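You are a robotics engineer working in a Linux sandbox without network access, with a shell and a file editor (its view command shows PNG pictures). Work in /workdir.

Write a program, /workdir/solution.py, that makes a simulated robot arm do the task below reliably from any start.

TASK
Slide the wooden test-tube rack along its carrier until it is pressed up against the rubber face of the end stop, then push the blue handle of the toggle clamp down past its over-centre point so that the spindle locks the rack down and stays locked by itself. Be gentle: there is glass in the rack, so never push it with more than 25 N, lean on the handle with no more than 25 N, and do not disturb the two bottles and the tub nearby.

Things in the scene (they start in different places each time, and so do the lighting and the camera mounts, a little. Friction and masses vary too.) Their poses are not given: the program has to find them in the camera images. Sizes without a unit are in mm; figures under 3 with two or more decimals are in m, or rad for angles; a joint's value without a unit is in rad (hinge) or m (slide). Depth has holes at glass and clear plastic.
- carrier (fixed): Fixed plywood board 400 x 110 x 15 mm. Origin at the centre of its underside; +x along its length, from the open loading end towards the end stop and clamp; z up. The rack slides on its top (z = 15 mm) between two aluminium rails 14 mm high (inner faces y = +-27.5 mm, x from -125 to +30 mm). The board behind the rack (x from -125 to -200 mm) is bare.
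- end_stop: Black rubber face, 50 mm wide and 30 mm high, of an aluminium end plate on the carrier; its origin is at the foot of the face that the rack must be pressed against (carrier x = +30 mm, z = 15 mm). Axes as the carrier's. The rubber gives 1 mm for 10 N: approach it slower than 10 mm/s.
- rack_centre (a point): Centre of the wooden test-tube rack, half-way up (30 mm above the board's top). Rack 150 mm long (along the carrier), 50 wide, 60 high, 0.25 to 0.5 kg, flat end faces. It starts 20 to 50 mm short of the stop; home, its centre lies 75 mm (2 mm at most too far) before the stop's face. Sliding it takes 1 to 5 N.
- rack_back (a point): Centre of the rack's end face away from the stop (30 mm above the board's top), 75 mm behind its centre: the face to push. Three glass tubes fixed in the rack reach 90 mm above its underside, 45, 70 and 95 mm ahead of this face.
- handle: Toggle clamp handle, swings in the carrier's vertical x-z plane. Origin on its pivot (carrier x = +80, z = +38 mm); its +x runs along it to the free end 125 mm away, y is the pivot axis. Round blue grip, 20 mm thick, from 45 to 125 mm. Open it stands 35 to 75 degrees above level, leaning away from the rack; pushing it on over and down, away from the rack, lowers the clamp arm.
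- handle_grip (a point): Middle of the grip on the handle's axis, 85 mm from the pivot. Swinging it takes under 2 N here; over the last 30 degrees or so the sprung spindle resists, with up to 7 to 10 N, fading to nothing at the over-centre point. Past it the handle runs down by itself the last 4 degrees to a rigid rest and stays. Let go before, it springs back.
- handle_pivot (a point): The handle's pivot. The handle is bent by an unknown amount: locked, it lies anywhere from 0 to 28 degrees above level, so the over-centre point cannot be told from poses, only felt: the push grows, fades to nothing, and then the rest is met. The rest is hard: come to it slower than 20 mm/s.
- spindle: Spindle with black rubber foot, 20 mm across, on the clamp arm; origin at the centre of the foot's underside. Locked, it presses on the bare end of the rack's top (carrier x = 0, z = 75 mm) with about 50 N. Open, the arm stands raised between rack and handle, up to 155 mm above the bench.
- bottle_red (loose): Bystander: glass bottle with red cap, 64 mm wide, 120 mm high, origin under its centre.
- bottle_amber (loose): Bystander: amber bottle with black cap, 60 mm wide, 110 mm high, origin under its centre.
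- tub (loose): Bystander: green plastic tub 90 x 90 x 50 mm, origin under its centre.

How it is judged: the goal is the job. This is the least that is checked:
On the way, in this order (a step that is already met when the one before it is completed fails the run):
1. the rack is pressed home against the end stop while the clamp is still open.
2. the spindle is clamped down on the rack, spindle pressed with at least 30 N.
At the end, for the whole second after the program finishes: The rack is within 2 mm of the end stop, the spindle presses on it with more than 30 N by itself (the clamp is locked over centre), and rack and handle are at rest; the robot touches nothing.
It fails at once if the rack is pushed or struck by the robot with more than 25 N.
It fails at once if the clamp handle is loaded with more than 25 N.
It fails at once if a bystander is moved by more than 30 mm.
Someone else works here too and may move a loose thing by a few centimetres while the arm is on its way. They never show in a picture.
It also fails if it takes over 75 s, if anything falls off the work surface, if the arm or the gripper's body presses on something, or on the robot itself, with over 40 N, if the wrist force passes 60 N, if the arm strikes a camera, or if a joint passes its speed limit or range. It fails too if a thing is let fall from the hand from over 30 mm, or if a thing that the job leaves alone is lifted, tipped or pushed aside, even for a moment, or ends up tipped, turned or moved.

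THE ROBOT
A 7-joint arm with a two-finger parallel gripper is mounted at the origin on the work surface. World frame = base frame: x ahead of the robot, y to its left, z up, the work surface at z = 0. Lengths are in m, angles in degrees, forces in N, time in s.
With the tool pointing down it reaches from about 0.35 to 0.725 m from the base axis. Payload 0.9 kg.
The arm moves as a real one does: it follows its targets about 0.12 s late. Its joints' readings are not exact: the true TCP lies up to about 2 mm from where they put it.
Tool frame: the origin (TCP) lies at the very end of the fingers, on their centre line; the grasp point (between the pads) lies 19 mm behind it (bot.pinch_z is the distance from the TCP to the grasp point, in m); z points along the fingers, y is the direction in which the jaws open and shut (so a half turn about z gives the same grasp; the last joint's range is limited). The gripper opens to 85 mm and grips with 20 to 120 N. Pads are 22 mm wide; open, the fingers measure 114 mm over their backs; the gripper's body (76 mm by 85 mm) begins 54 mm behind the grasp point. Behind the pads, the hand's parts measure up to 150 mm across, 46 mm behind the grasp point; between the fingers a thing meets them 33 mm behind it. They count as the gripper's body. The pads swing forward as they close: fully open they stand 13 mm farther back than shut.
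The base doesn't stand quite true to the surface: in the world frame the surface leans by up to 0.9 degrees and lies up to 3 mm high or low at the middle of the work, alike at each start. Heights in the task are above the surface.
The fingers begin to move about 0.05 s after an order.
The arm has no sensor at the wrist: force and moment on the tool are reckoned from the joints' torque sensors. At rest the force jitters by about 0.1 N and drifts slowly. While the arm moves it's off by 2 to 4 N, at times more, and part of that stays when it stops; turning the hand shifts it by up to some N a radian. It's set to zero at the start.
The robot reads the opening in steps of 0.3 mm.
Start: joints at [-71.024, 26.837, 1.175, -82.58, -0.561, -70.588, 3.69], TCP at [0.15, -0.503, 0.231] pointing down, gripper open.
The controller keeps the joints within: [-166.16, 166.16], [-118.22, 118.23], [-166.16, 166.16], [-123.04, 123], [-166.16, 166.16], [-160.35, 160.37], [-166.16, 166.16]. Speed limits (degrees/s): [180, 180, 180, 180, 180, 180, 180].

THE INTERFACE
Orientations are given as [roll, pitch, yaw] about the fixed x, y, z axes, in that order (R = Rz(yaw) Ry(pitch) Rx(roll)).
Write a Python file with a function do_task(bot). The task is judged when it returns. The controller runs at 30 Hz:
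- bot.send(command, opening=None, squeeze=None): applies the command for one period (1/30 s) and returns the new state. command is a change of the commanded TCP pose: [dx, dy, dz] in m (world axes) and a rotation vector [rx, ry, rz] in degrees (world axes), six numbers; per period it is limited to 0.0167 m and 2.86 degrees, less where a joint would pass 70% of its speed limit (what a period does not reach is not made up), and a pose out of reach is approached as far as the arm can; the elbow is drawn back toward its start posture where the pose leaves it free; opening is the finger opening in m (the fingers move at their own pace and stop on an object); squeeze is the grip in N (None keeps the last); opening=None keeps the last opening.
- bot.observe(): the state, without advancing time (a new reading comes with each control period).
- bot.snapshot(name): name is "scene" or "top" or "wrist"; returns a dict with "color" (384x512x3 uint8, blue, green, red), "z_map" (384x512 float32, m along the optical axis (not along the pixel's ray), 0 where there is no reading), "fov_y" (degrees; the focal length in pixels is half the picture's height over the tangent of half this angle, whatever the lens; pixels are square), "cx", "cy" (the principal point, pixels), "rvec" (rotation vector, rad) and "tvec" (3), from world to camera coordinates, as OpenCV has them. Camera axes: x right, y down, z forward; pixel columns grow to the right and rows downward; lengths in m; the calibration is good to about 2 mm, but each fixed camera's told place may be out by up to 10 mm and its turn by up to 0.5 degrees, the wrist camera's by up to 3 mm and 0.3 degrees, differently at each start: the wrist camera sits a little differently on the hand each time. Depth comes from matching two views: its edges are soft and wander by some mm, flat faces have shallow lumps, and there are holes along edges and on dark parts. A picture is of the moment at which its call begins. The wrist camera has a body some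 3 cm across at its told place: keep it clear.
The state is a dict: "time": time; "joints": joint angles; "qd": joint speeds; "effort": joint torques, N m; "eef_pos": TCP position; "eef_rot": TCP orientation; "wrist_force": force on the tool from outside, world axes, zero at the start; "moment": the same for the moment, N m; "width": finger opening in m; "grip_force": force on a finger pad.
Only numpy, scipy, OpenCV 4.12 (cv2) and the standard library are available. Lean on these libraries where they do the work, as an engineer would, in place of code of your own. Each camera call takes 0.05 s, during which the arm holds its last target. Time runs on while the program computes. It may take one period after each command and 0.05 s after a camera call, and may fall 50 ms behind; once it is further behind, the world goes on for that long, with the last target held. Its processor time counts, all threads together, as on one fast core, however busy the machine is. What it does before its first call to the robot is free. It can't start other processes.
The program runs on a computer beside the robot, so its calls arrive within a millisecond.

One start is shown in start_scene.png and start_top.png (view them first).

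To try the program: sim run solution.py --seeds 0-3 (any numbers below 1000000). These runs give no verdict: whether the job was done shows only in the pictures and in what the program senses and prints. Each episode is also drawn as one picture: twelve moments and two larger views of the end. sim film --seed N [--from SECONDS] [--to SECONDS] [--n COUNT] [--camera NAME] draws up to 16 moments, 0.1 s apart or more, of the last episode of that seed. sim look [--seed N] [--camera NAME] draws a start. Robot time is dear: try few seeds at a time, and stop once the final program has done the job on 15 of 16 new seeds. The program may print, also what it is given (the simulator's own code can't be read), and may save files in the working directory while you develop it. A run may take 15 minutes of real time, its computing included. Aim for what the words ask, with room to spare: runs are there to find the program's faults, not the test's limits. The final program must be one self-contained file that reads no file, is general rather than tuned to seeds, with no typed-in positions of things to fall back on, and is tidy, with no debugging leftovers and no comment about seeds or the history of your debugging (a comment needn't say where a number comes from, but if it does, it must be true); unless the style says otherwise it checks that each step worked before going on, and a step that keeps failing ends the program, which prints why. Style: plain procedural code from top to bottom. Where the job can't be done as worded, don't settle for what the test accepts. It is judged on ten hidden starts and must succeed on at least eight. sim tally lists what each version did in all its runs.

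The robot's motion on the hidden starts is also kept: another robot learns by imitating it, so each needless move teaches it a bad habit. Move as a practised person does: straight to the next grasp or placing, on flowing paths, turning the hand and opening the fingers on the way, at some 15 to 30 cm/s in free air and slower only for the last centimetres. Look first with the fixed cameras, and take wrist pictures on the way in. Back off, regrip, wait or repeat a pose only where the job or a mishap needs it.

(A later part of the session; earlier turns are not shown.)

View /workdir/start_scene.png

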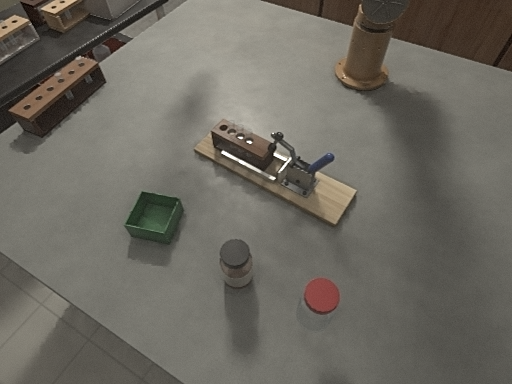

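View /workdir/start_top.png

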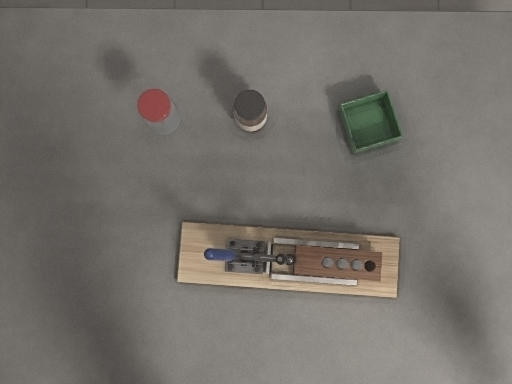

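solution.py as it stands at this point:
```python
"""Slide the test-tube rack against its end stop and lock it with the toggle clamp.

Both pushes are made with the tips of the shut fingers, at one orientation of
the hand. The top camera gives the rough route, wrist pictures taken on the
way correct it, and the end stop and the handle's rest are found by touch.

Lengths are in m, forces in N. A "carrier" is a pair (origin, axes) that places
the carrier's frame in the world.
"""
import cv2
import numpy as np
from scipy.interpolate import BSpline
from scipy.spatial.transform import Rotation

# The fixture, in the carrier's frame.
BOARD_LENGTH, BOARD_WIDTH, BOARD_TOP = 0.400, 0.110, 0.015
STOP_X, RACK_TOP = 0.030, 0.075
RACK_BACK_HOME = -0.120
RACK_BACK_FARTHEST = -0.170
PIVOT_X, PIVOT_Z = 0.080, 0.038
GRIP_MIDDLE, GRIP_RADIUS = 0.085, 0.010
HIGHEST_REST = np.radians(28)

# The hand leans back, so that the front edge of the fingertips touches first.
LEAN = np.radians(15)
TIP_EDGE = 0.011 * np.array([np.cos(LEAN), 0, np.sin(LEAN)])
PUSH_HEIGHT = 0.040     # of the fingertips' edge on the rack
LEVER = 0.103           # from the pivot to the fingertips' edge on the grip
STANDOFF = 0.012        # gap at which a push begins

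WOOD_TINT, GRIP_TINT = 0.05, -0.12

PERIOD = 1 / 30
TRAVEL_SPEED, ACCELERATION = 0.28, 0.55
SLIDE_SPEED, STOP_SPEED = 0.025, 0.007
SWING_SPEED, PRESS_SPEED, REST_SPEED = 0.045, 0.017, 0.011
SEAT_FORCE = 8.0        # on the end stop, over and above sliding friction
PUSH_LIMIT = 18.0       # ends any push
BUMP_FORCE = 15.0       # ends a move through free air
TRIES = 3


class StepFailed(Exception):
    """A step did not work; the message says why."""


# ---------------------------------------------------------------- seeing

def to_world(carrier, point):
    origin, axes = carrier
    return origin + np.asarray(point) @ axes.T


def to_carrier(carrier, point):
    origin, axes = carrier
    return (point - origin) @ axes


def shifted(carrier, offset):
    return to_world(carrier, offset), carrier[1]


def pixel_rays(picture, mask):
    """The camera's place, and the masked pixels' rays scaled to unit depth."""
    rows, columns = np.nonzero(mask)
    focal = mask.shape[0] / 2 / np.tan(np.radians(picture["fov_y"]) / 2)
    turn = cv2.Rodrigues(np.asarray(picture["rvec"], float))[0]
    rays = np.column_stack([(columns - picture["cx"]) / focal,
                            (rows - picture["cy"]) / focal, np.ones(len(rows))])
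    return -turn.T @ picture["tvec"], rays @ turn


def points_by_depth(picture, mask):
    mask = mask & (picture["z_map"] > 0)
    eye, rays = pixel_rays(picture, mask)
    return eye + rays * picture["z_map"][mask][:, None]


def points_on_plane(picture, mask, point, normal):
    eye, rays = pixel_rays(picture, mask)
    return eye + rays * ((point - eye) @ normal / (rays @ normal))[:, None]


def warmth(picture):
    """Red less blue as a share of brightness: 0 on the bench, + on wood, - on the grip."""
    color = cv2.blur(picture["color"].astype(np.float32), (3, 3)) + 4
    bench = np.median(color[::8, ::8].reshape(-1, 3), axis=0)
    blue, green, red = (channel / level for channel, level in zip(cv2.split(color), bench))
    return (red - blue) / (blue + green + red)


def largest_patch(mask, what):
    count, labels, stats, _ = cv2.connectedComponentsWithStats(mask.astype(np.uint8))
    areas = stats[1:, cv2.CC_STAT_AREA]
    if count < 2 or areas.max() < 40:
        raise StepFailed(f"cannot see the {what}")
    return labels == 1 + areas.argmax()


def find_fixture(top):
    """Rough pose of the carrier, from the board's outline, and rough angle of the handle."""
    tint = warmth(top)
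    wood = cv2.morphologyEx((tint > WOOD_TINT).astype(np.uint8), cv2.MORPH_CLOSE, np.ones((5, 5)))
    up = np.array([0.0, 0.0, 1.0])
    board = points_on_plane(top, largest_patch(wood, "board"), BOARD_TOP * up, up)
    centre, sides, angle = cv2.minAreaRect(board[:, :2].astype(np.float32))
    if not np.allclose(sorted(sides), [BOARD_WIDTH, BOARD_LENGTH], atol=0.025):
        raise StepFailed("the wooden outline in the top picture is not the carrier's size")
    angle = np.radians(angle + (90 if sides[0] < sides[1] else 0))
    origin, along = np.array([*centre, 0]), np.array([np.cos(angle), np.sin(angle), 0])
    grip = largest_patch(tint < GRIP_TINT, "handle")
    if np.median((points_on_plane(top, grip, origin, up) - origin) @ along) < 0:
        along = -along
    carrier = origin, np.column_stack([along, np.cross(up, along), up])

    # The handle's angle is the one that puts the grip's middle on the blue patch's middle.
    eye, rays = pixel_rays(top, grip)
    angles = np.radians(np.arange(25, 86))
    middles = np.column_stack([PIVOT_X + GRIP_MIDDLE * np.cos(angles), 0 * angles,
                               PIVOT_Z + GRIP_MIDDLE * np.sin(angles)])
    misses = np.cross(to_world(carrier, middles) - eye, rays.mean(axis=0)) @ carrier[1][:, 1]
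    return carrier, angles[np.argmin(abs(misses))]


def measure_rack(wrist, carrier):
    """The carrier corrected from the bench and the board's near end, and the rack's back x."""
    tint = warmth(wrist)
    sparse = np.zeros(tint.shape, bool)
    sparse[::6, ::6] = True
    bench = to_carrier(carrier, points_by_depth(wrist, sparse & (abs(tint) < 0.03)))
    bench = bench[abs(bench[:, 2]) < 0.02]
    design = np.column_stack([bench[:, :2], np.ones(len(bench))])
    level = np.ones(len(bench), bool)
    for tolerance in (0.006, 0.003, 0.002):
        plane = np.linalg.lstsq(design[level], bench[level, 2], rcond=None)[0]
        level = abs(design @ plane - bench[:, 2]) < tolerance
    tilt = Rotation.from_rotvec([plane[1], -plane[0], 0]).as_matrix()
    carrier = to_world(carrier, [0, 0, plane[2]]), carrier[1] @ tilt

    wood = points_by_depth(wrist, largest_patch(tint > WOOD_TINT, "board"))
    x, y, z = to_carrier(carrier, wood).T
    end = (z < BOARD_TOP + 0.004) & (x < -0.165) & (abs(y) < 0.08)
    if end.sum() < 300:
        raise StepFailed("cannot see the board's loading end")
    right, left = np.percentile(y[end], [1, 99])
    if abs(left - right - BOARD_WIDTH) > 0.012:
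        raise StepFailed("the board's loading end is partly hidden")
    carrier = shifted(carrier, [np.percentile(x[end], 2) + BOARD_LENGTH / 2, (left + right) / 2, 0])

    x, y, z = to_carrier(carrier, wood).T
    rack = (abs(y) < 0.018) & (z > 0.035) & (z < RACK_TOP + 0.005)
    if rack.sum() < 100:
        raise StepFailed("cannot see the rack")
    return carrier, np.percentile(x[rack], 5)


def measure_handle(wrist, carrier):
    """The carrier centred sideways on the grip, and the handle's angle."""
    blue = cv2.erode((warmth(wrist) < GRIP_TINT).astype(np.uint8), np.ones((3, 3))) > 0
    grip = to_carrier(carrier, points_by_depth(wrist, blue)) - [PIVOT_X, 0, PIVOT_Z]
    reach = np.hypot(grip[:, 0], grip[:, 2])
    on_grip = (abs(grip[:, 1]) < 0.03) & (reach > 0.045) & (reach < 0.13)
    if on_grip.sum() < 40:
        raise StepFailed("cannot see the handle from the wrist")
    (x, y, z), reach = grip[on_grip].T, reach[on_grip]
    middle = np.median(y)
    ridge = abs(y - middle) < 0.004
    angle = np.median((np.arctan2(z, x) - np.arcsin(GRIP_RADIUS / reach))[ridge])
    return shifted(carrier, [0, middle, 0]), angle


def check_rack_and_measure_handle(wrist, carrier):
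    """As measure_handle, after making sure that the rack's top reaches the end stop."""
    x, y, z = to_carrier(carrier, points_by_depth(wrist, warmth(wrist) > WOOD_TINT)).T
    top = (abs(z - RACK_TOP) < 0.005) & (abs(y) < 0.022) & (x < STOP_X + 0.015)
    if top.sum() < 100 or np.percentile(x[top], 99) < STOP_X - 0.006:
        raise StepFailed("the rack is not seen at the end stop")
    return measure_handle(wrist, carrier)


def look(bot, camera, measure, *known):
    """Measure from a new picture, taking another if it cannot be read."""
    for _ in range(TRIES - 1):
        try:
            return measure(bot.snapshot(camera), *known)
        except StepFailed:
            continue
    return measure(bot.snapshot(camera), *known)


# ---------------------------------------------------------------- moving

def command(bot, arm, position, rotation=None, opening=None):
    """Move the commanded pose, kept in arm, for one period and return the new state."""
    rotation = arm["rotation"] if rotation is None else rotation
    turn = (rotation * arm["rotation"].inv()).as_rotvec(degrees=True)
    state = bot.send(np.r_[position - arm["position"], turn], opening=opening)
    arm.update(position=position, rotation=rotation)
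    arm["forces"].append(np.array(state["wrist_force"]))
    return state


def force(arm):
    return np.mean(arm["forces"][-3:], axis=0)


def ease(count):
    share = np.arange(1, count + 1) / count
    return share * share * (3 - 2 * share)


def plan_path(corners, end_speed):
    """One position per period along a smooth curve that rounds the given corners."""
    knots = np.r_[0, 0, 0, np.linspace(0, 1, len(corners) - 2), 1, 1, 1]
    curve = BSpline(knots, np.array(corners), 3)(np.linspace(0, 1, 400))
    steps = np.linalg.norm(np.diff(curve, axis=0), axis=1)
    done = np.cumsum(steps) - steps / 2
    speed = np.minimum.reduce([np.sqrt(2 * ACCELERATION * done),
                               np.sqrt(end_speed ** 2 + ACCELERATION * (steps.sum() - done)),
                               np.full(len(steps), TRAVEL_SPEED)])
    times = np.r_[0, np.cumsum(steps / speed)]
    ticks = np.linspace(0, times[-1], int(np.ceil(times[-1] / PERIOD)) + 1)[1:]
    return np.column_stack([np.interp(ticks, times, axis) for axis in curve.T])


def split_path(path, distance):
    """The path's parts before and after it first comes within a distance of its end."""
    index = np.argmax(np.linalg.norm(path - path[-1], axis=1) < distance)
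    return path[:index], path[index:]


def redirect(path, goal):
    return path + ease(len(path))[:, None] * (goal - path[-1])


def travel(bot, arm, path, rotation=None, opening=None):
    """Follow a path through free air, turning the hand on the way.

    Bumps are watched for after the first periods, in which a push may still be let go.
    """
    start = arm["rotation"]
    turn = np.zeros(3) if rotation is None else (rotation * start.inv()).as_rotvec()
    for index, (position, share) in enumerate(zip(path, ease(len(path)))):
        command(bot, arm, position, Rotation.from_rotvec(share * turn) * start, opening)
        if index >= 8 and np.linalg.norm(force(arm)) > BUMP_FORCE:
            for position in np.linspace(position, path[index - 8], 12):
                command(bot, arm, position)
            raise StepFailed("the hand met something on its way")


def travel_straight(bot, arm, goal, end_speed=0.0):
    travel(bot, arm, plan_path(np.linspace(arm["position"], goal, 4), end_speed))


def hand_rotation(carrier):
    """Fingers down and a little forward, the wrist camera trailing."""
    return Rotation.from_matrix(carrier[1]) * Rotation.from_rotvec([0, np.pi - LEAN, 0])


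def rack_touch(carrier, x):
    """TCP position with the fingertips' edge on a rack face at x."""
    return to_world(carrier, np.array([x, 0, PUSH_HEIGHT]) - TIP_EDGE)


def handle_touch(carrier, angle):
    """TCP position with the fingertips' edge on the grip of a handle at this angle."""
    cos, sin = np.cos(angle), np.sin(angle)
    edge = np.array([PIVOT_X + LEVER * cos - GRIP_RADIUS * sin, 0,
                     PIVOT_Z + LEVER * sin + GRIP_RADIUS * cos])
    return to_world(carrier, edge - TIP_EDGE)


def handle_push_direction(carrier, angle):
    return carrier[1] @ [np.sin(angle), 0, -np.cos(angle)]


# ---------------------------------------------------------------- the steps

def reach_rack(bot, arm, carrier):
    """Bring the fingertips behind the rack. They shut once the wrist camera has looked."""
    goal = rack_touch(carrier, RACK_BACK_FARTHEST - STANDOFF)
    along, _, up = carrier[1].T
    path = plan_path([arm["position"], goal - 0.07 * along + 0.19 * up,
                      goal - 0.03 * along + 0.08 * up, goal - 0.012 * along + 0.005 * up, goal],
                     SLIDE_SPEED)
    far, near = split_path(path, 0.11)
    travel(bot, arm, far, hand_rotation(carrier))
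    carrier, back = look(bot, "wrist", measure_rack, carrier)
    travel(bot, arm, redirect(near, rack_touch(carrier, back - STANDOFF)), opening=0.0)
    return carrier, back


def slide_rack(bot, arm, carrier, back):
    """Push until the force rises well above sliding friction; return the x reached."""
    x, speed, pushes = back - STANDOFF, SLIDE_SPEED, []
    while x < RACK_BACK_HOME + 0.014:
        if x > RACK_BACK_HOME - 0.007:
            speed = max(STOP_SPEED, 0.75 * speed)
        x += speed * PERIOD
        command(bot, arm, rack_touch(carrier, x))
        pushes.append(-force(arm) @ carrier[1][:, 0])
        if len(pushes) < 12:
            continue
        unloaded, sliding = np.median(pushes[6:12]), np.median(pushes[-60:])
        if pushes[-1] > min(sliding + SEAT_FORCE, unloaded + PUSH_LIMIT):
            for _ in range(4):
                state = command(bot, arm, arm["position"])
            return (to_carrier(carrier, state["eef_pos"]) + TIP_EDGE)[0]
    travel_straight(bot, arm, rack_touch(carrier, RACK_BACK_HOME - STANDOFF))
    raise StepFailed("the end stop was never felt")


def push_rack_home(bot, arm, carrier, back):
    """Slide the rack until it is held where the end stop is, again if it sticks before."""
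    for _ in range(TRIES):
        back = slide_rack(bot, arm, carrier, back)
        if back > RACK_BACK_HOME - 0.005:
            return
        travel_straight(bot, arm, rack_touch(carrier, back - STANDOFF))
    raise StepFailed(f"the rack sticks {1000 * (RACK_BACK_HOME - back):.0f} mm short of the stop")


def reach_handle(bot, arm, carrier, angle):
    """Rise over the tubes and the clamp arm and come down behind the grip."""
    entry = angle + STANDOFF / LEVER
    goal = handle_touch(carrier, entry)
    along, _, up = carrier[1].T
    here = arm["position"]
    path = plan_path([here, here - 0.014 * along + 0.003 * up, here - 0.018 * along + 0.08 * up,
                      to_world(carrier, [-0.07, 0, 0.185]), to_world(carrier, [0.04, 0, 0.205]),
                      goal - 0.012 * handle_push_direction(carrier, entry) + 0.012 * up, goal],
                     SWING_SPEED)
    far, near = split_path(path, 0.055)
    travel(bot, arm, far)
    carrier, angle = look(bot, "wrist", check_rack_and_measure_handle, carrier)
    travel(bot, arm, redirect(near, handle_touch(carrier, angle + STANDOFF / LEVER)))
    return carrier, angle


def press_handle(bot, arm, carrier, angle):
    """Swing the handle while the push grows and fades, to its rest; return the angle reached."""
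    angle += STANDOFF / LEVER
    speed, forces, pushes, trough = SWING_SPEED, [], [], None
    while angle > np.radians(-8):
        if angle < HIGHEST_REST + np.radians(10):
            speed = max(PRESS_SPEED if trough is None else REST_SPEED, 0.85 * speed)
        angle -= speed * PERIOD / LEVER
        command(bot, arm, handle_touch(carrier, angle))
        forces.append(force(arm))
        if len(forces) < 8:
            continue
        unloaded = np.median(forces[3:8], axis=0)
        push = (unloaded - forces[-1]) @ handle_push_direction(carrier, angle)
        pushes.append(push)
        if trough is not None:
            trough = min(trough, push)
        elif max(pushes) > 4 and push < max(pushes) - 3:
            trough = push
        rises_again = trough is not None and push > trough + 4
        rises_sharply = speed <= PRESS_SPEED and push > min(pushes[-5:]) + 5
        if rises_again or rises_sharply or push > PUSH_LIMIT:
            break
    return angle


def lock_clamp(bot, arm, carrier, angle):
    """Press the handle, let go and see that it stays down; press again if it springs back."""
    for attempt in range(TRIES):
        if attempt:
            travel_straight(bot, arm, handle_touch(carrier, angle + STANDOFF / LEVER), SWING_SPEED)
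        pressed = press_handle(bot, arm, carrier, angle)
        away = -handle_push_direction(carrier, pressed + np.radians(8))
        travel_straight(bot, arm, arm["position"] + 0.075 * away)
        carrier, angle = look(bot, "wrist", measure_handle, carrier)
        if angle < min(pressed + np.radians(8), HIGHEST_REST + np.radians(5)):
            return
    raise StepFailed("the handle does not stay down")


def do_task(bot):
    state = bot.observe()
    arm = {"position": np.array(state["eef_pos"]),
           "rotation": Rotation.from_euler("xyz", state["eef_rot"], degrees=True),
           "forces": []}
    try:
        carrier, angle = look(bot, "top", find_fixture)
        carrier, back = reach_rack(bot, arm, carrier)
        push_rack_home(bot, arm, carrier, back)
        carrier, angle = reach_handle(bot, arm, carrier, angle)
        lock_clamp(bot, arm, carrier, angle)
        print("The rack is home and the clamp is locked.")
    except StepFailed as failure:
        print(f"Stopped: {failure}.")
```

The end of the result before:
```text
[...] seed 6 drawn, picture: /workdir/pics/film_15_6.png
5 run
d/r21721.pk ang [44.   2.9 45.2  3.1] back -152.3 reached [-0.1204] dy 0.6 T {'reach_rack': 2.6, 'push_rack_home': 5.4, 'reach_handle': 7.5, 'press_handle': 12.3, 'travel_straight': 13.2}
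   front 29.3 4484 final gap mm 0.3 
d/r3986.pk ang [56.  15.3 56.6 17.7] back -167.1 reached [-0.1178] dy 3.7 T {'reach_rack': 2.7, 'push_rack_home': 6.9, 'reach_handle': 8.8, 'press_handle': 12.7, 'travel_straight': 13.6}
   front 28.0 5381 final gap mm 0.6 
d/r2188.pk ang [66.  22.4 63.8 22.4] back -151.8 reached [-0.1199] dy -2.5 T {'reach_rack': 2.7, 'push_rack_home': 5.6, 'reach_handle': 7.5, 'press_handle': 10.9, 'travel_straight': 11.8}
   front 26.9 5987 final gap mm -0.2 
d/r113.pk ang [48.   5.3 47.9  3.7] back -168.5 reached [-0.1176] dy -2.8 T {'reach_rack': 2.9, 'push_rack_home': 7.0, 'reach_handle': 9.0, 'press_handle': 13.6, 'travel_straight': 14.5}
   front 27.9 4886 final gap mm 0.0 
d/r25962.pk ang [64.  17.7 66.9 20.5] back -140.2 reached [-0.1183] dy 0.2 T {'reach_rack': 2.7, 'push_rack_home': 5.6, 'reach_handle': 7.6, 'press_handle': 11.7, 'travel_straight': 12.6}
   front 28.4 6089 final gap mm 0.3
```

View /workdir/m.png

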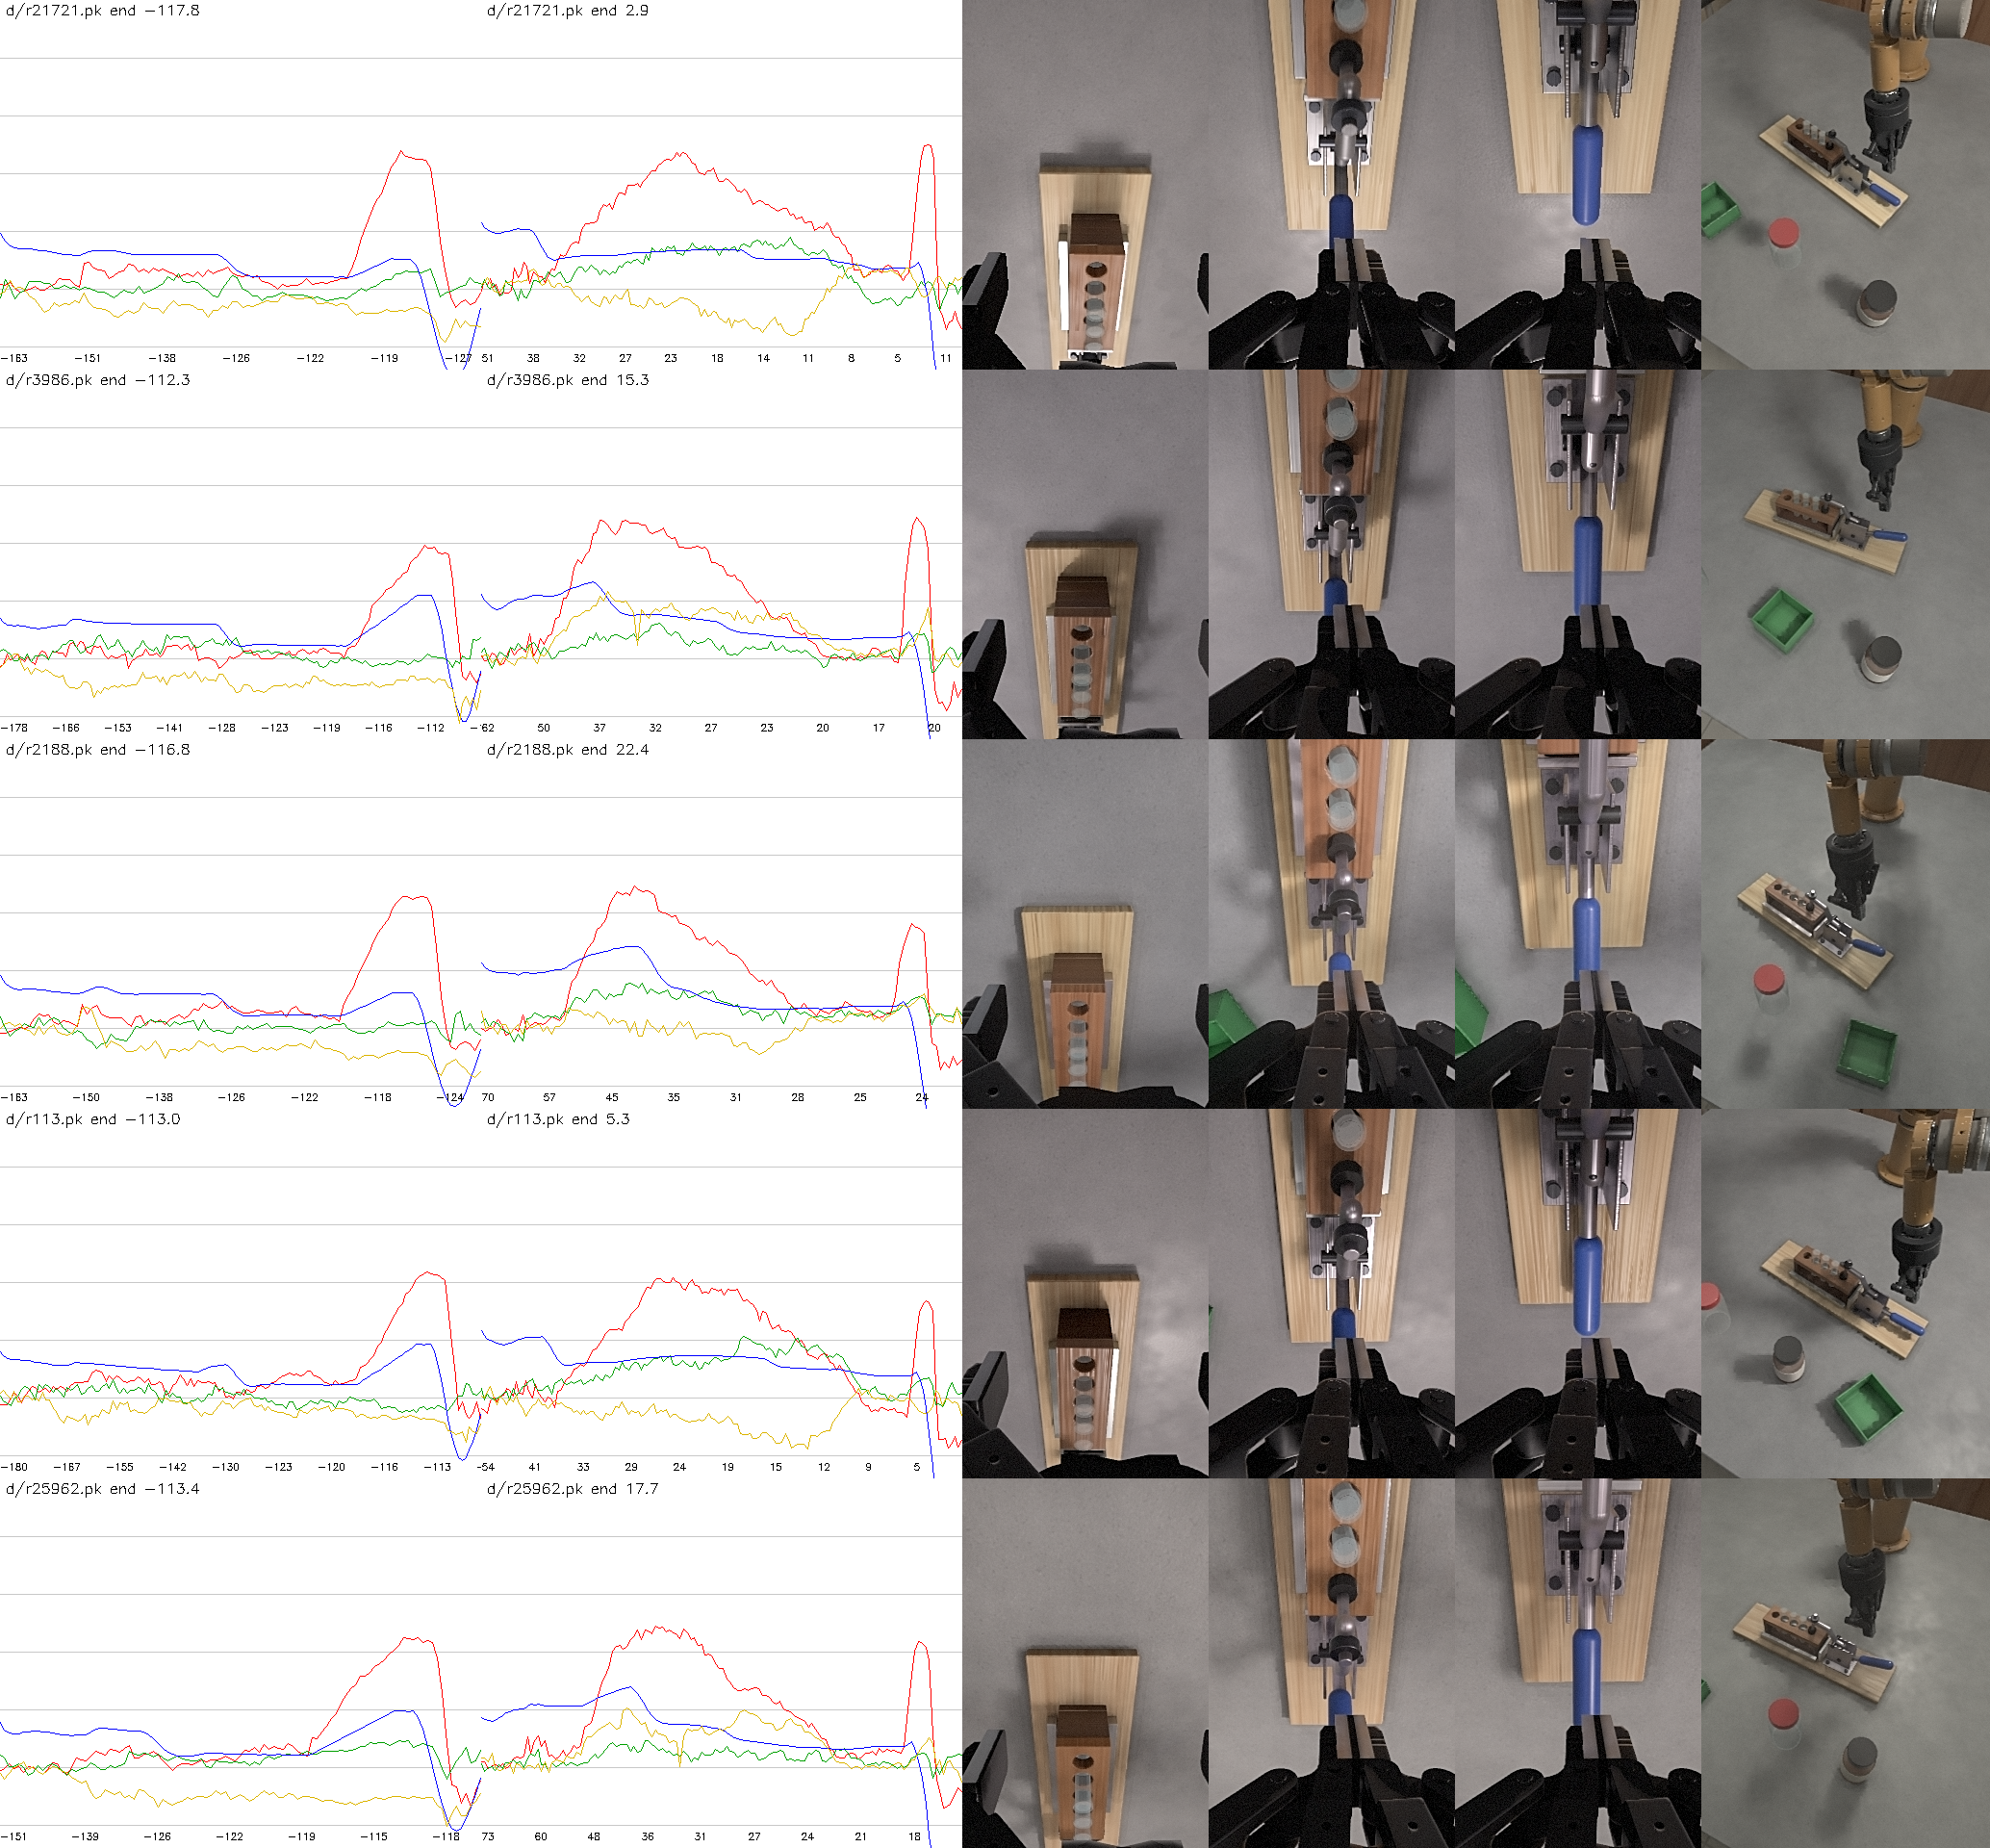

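```bash
cd /workdir; python3 - <<'E'
s=open('solution.py').read()
s=s.replace('''    far, near = split_path(path, 0.055)
''','''    # The steeper the handle, the later its grip comes out from behind the fingers.
    far, near = split_path(path, np.interp(np.degrees(angle), [35, 75], [0.060, 0.028]))
''').replace("< STOP_X - 0.006","< STOP_X - 0.008").replace("back > RACK_BACK_HOME - 0.005","back > RACK_BACK_HOME - 0.006")
open('solution.py','w').write(s)
E
cat > cl.py <<'E'
import solution as S,numpy as np,cv2,pickle,glob
from solution import *
car=(np.zeros(3),np.eye(3));im=np.full((600,1200,3),255,'u1');px=lambda p:np.c_[(np.array(p)[:,0]*1e3+220)*2.6,590-np.array(p)[:,-1]*2600].astype('i4')
for poly in([[-120,15],[-120,75],[30,75],[30,15]],[[-84,75],[-84,105],[-16,105],[-16,75]],[[-10,80],[-3,142],[20,155],[32,135],[54,120],[66,85]]):cv2.polylines(im,[px(np.array(poly)/1e3)],False,(0,0,0),2)
for a,c in((35,(255,0,0)),(55,(0,150,0)),(75,(0,0,255))):
    a=np.radians(a);P=[];S.travel=lambda b,arm,p,*k,**kk:P.append(p);S.look=lambda *k:(car,a)
    S.reach_handle(None,{'position':rack_touch(car,-.115)},car,a);Q=np.vstack(P)
    for e in(TIP_EDGE,-TIP_EDGE):
        for q in px(Q+e):cv2.circle(im,tuple(q.tolist()),2,c,-1)
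    cv2.line(im,*[tuple(q.tolist()) for q in px([[.08+r*np.cos(a),.038+r*np.sin(a)] for r in(.055,.115)])],c,52)
    t=P[0][-1];eye=t+hand_rotation(car).apply([.0813,0,-.1426]);tip=t-TIP_EDGE
    cv2.polylines(im,[px([eye,tip+(tip-eye)*.8])],False,c,1)
cv2.imwrite('m.png',im)
for fn in glob.glob('d/r*.pk'):
    G=pickle.load(open(fn,'rb'));F=np.array([s['wrist_force'] for n,p,s in G['steps']]);ph=np.array([n for n,p,s in G['steps']])
    f=np.convolve(-F[ph=='press_handle'][:,2],np.ones(3)/3,'valid');P=np.array([p for n,p,s in G['steps']]);v=np.linalg.norm(np.diff(P[ph=='press_handle'],axis=0),axis=1)[1:]*30
    r=[abs(f[i]-f[i-4]) for i in range(4,len(f)-10) if v[i]<.0175]
    print(fn,'sharp',max(r).round(1),'free',max(np.linalg.norm(F[ph==k][8:],axis=1).max() for k in('reach_rack','reach_handle')).round(1))
E
python3 cl.py
```

View /workdir/m.png

```text
d/r113.pk sharp 1.9 free 4.7
d/r25962.pk sharp 2.0 free 4.0
d/r17977.pk sharp 1.9 free 4.7
d/r2188.pk sharp 1.7 free 4.5
d/r7637.pk sharp 2.7 free 5.7
d/r3986.pk sharp 1.7 free 4.4
d/r21721.pk sharp 1.8 free 4.7
```

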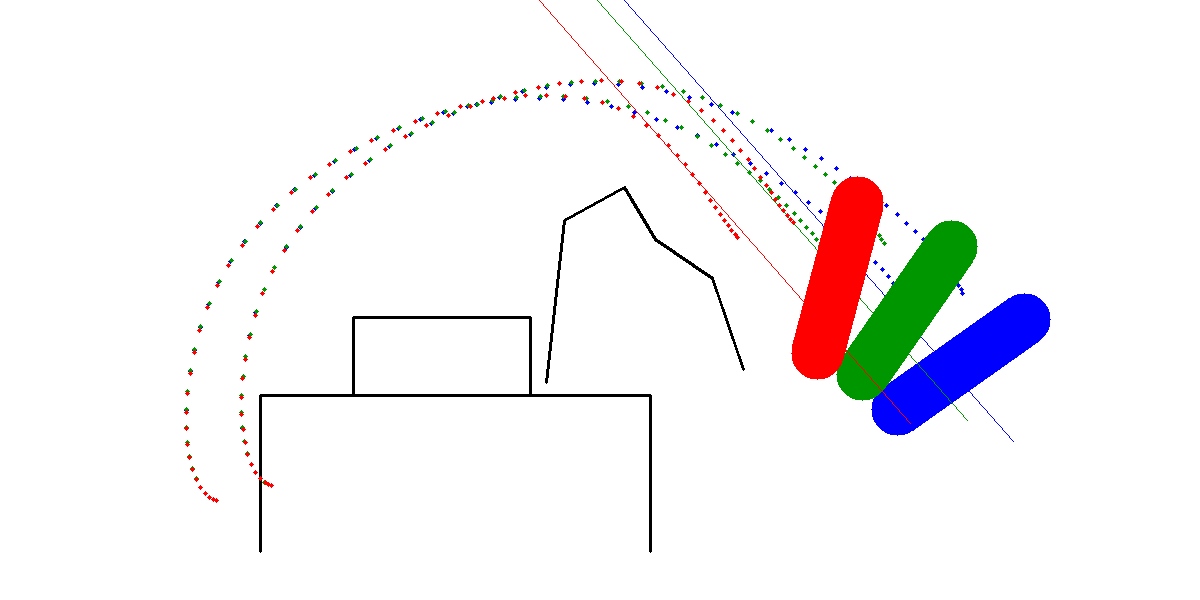

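```bash
cd /workdir; sed -i 's/here - 0.014 \* along + 0.003 \* up, here - 0.018 \* along + 0.08 \* up/here - 0.022 * along, here - 0.028 * along + 0.08 * up/' solution.py; sed -n 1,45p solution.py; sed -n '/^def command/,$p' solution.py; sim run solution.py --seeds 100-107
```

```text
"""Slide the test-tube rack against its end stop and lock it with the toggle clamp.

Both pushes are made with the tips of the shut fingers, at one orientation of
the hand. The top camera gives the rough route, wrist pictures taken on the
way correct it, and the end stop and the handle's rest are found by touch.

Lengths are in m, forces in N. A "carrier" is a pair (origin, axes) that places
the carrier's frame in the world.
"""
import cv2
import numpy as np
from scipy.interpolate import BSpline
from scipy.spatial.transform import Rotation

# The fixture, in the carrier's frame.
BOARD_LENGTH, BOARD_WIDTH, BOARD_TOP = 0.400, 0.110, 0.015
STOP_X, RACK_TOP = 0.030, 0.075
RACK_BACK_HOME = -0.120
RACK_BACK_FARTHEST = -0.170
PIVOT_X, PIVOT_Z = 0.080, 0.038
GRIP_MIDDLE, GRIP_RADIUS = 0.085, 0.010
HIGHEST_REST = np.radians(28)

# The hand leans back, so that the front edge of the fingertips touches first.
LEAN = np.radians(15)
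TIP_EDGE = 0.011 * np.array([np.cos(LEAN), 0, np.sin(LEAN)])
PUSH_HEIGHT = 0.040     # of the fingertips' edge on the rack
LEVER = 0.103           # from the pivot to the fingertips' edge on the grip
STANDOFF = 0.012        # gap at which a push begins

WOOD_TINT, GRIP_TINT = 0.05, -0.12

PERIOD = 1 / 30
TRAVEL_SPEED, ACCELERATION = 0.28, 0.55
SLIDE_SPEED, STOP_SPEED = 0.025, 0.007
SWING_SPEED, PRESS_SPEED, REST_SPEED = 0.045, 0.017, 0.011
SEAT_FORCE = 8.0        # on the end stop, over and above sliding friction
PUSH_LIMIT = 18.0       # ends any push
BUMP_FORCE = 15.0       # ends a move through free air
TRIES = 3


class StepFailed(Exception):
    """A step did not work; the message says why."""

def command(bot, arm, position, rotation=None, opening=None):
    """Move the commanded pose, kept in arm, for one period and return the new state."""
    rotation = arm["rotation"] if rotation is None else rotation
    turn = (rotation * arm["rotation"].inv()).as_rotvec(degrees=True)
    state = bot.send(np.r_[position - arm["position"], turn], opening=opening)
    arm.update(position=position, rotation=rotation)
    arm["forces"].append(np.array(state["wrist_force"]))
    return state


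def force(arm):
    return np.mean(arm["forces"][-3:], axis=0)


def ease(count):
    share = np.arange(1, count + 1) / count
    return share * share * (3 - 2 * share)


def plan_path(corners, end_speed):
    """One position per period along a smooth curve that rounds the given corners."""
    knots = np.r_[0, 0, 0, np.linspace(0, 1, len(corners) - 2), 1, 1, 1]
    curve = BSpline(knots, np.array(corners), 3)(np.linspace(0, 1, 400))
    steps = np.linalg.norm(np.diff(curve, axis=0), axis=1)
    done = np.cumsum(steps) - steps / 2
    speed = np.minimum.reduce([np.sqrt(2 * ACCELERATION * done),
                               np.sqrt(end_speed ** 2 + ACCELERATION * (steps.sum() - done)),
                               np.full(len(steps), TRAVEL_SPEED)])
    times = np.r_[0, np.cumsum(steps / speed)]
    ticks = np.linspace(0, times[-1], int(np.ceil(times[-1] / PERIOD)) + 1)[1:]
    return np.column_stack([np.interp(ticks, times, axis) for axis in curve.T])


def split_path(path, distance):
    """The path's parts before and after it first comes within a distance of its end."""
    index = np.argmax(np.linalg.norm(path - path[-1], axis=1) < distance)
    return path[:index], path[index:]


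def redirect(path, goal):
    return path + ease(len(path))[:, None] * (goal - path[-1])


def travel(bot, arm, path, rotation=None, opening=None):
    """Follow a path through free air, turning the hand on the way.

    Bumps are watched for after the first periods, in which a push may still be let go.
    """
    start = arm["rotation"]
    turn = np.zeros(3) if rotation is None else (rotation * start.inv()).as_rotvec()
    for index, (position, share) in enumerate(zip(path, ease(len(path)))):
        command(bot, arm, position, Rotation.from_rotvec(share * turn) * start, opening)
        if index >= 8 and np.linalg.norm(force(arm)) > BUMP_FORCE:
            for position in np.linspace(position, path[index - 8], 12):
                command(bot, arm, position)
            raise StepFailed("the hand met something on its way")


def travel_straight(bot, arm, goal, end_speed=0.0):
    travel(bot, arm, plan_path(np.linspace(arm["position"], goal, 4), end_speed))


def hand_rotation(carrier):
    """Fingers down and a little forward, the wrist camera trailing."""
    return Rotation.from_matrix(carrier[1]) * Rotation.from_rotvec([0, np.pi - LEAN, 0])


def rack_touch(carrier, x):
    """TCP position with the fingertips' edge on a rack face at x."""
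    return to_world(carrier, np.array([x, 0, PUSH_HEIGHT]) - TIP_EDGE)


def handle_touch(carrier, angle):
    """TCP position with the fingertips' edge on the grip of a handle at this angle."""
    cos, sin = np.cos(angle), np.sin(angle)
    edge = np.array([PIVOT_X + LEVER * cos - GRIP_RADIUS * sin, 0,
                     PIVOT_Z + LEVER * sin + GRIP_RADIUS * cos])
    return to_world(carrier, edge - TIP_EDGE)


def handle_push_direction(carrier, angle):
    return carrier[1] @ [np.sin(angle), 0, -np.cos(angle)]


# ---------------------------------------------------------------- the steps

def reach_rack(bot, arm, carrier):
    """Bring the fingertips behind the rack. They shut once the wrist camera has looked."""
    goal = rack_touch(carrier, RACK_BACK_FARTHEST - STANDOFF)
    along, _, up = carrier[1].T
    path = plan_path([arm["position"], goal - 0.07 * along + 0.19 * up,
                      goal - 0.03 * along + 0.08 * up, goal - 0.012 * along + 0.005 * up, goal],
                     SLIDE_SPEED)
    far, near = split_path(path, 0.11)
    travel(bot, arm, far, hand_rotation(carrier))
    carrier, back = look(bot, "wrist", measure_rack, carrier)
    travel(bot, arm, redirect(near, rack_touch(carrier, back - STANDOFF)), opening=0.0)
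    return carrier, back


def slide_rack(bot, arm, carrier, back):
    """Push until the force rises well above sliding friction; return the x reached."""
    x, speed, pushes = back - STANDOFF, SLIDE_SPEED, []
    while x < RACK_BACK_HOME + 0.014:
        if x > RACK_BACK_HOME - 0.007:
            speed = max(STOP_SPEED, 0.75 * speed)
        x += speed * PERIOD
        command(bot, arm, rack_touch(carrier, x))
        pushes.append(-force(arm) @ carrier[1][:, 0])
        if len(pushes) < 12:
            continue
        unloaded, sliding = np.median(pushes[6:12]), np.median(pushes[-60:])
        if pushes[-1] > min(sliding + SEAT_FORCE, unloaded + PUSH_LIMIT):
            for _ in range(4):
                state = command(bot, arm, arm["position"])
            return (to_carrier(carrier, state["eef_pos"]) + TIP_EDGE)[0]
    travel_straight(bot, arm, rack_touch(carrier, RACK_BACK_HOME - STANDOFF))
    raise StepFailed("the end stop was never felt")


def push_rack_home(bot, arm, carrier, back):
    """Slide the rack until it is held where the end stop is, again if it sticks before."""
    for _ in range(TRIES):
        back = slide_rack(bot, arm, carrier, back)
        if back > RACK_BACK_HOME - 0.006:
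            return
        travel_straight(bot, arm, rack_touch(carrier, back - STANDOFF))
    raise StepFailed(f"the rack sticks {1000 * (RACK_BACK_HOME - back):.0f} mm short of the stop")


def reach_handle(bot, arm, carrier, angle):
    """Rise over the tubes and the clamp arm and come down behind the grip."""
    entry = angle + STANDOFF / LEVER
    goal = handle_touch(carrier, entry)
    along, _, up = carrier[1].T
    here = arm["position"]
    path = plan_path([here, here - 0.022 * along, here - 0.028 * along + 0.08 * up,
                      to_world(carrier, [-0.07, 0, 0.185]), to_world(carrier, [0.04, 0, 0.205]),
                      goal - 0.012 * handle_push_direction(carrier, entry) + 0.012 * up, goal],
                     SWING_SPEED)
    # The steeper the handle, the later its grip comes out from behind the fingers.
    far, near = split_path(path, np.interp(np.degrees(angle), [35, 75], [0.060, 0.028]))
    travel(bot, arm, far)
    carrier, angle = look(bot, "wrist", check_rack_and_measure_handle, carrier)
    travel(bot, arm, redirect(near, handle_touch(carrier, angle + STANDOFF / LEVER)))
    return carrier, angle


def press_handle(bot, arm, carrier, angle):
    """Swing the handle while the push grows and fades, to its rest; return the angle reached."""
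    angle += STANDOFF / LEVER
    speed, forces, pushes, trough = SWING_SPEED, [], [], None
    while angle > np.radians(-8):
        if angle < HIGHEST_REST + np.radians(10):
            speed = max(PRESS_SPEED if trough is None else REST_SPEED, 0.85 * speed)
        angle -= speed * PERIOD / LEVER
        command(bot, arm, handle_touch(carrier, angle))
        forces.append(force(arm))
        if len(forces) < 8:
            continue
        unloaded = np.median(forces[3:8], axis=0)
        push = (unloaded - forces[-1]) @ handle_push_direction(carrier, angle)
        pushes.append(push)
        if trough is not None:
            trough = min(trough, push)
        elif max(pushes) > 4 and push < max(pushes) - 3:
            trough = push
        rises_again = trough is not None and push > trough + 4
        rises_sharply = speed <= PRESS_SPEED and push > min(pushes[-5:]) + 5
        if rises_again or rises_sharply or push > PUSH_LIMIT:
            break
    return angle


def lock_clamp(bot, arm, carrier, angle):
    """Press the handle, let go and see that it stays down; press again if it springs back."""
    for attempt in range(TRIES):
        if attempt:
            travel_straight(bot, arm, handle_touch(carrier, angle + STANDOFF / LEVER), SWING_SPEED)
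        pressed = press_handle(bot, arm, carrier, angle)
        away = -handle_push_direction(carrier, pressed + np.radians(8))
        travel_straight(bot, arm, arm["position"] + 0.075 * away)
        carrier, angle = look(bot, "wrist", measure_handle, carrier)
        if angle < min(pressed + np.radians(8), HIGHEST_REST + np.radians(5)):
            return
    raise StepFailed("the handle does not stay down")


def do_task(bot):
    state = bot.observe()
    arm = {"position": np.array(state["eef_pos"]),
           "rotation": Rotation.from_euler("xyz", state["eef_rot"], degrees=True),
           "forces": []}
    try:
        carrier, angle = look(bot, "top", find_fixture)
        carrier, back = reach_rack(bot, arm, carrier)
        push_rack_home(bot, arm, carrier, back)
        carrier, angle = reach_handle(bot, arm, carrier, angle)
        lock_clamp(bot, arm, carrier, angle)
        print("The rack is home and the clamp is locked.")
    except StepFailed as failure:
        print(f"Stopped: {failure}.")
seed 100: ran (13.23 s)
  peaks (forces smoothed over 0.04 s; joint_speed as a share of its limit): {'wrist_N': 10.97, 'joint_speed': 0.26}
  printed:
    The rack is home and the clamp is locked.
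seed 101: ran (14.87 s)
  peaks (forces smoothed over 0.04 s; joint_speed as a share of its limit): {'wrist_N': 11.4, 'joint_speed': 0.2}
  printed:
    The rack is home and the clamp is locked.
seed 102: ran (14.63 s)
  peaks (forces smoothed over 0.04 s; joint_speed as a share of its limit): {'wrist_N': 11.64, 'joint_speed': 0.23}
  printed:
    The rack is home and the clamp is locked.
seed 103: ran (14.77 s)
  peaks (forces smoothed over 0.04 s; joint_speed as a share of its limit): {'wrist_N': 11.34, 'joint_speed': 0.18}
  printed:
    The rack is home and the clamp is locked.
seed 104: ran (14.87 s)
  peaks (forces smoothed over 0.04 s; joint_speed as a share of its limit): {'wrist_N': 11.23, 'joint_speed': 0.25}
  printed:
    The rack is home and the clamp is locked.
seed 105: ran (15.33 s)
  peaks (forces smoothed over 0.04 s; joint_speed as a share of its limit): {'wrist_N': 10.8, 'joint_speed': 0.2}
  printed:
    The rack is home and the clamp is locked.
seed 106: ran (8.58 s)
  peaks (forces smoothed over 0.04 s; joint_speed as a share of its limit): {'wrist_N': 10.79, 'joint_speed': 0.21}
  printed:
    Stopped: cannot see the handle from the wrist.
seed 107: ran (14.57 s)
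  peaks (forces smoothed over 0.04 s; joint_speed as a share of its limit): {'wrist_N': 11.41, 'joint_speed': 0.18}
  printed:
    The rack is home and the clamp is locked.
seed 100 drawn, picture: /workdir/pics/film_23_100.png
seed 101 drawn, picture: /workdir/pics/film_23_101.png
seed 102 drawn, picture: /workdir/pics/film_23_102.png
seed 103 drawn, picture: /workdir/pics/film_23_103.png
seed 104 drawn, picture: /workdir/pics/film_23_104.png
seed 105 drawn, picture: /workdir/pics/film_23_105.png
seed 106 drawn, picture: /workdir/pics/film_23_106.png
seed 107 drawn, picture: /workdir/pics/film_23_107.png
8 run
```

View /workdir/pics/film_23_106.png

```bash
cd /workdir; cat solution.py wrap.txt > dev.py; sim run dev.py --seeds 106 | tee o.txt; cat > v.py <<'E'
import pickle,glob,numpy as np,cv2
from solution import *
ims=[]
for fn in sorted(glob.glob('d/r*.pk')):
    G=pickle.load(open(fn,'rb'));W=[p for n,p in G['pics'] if n=='wrist'];car=[r for n,r,t in G['calls'] if n=='measure_rack'][0][0]
    a=[r for n,r,t in G['calls'] if n=='find_fixture'][0][1];w=W[1];t=warmth(w);b=cv2.erode((t<GRIP_TINT).astype('u1'),np.ones((3,3)))>0
    g=to_carrier(car,points_by_depth(w,b))-[PIVOT_X,0,PIVOT_Z];print(fn,np.degrees(a).round(),b.sum(),len(g),t.min(),np.percentile(np.hypot(g[:,0],g[:,2]),[5,50,95]) if len(g) else 0)
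    z=cv2.applyColorMap(np.clip((w['z_map']-.1)*1000,0,255).astype('u1'),cv2.COLORMAP_TURBO);z[w['z_map']==0]=0
    ims.append(cv2.resize(np.vstack([x[170:280,230:310] for x in(w['color'],z,cv2.merge([b.astype('u1')*255]*3))]),None,fx=3,fy=3))
cv2.imwrite('m.png',np.hstack(ims))
E
python3 v.py
```

View /workdir/m.png

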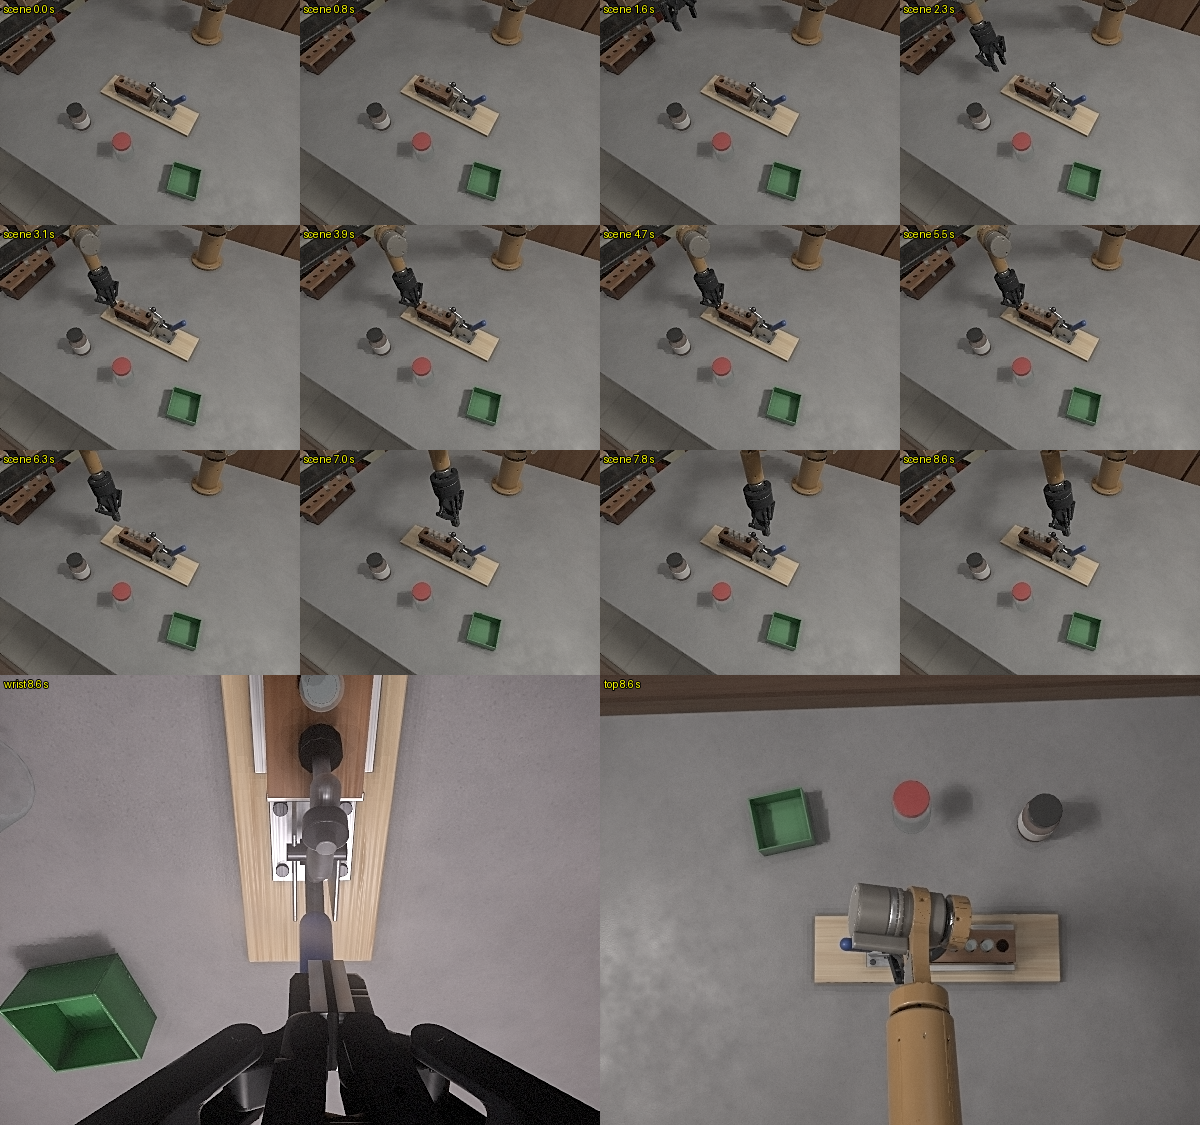

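```text
seed 106: ran (11.35 s)
  peaks (forces smoothed over 0.04 s; joint_speed as a share of its limit): {'wrist_N': 10.79, 'joint_speed': 0.21}
  printed:
    Stopped: cannot see the handle from the wrist.
    d/r16057.pk
seed 106 drawn, picture: /workdir/pics/film_24_106.png
1 run
d/r113.pk 48.0 553 542 -0.3623331 [0.05130552 0.06170037 0.0715847 ]
d/r16057.pk 59.0 0 0 -0.05610084 0
Traceback (most recent call last):
  File "/workdir/v.py", line 6, in <module>
    a=[r for n,r,t in G['calls'] if n=='find_fixture'][0][1];w=W[1];t=warmth(w);b=cv2.erode((t<GRIP_TINT).astype('u1'),np.ones((3,3)))>0
      ~~~~~~~~~~~~~~~~~~~~~~~~~~~~~~~~~~~~~~~~~~~~~~~~^^^
IndexError: list index out of range
```

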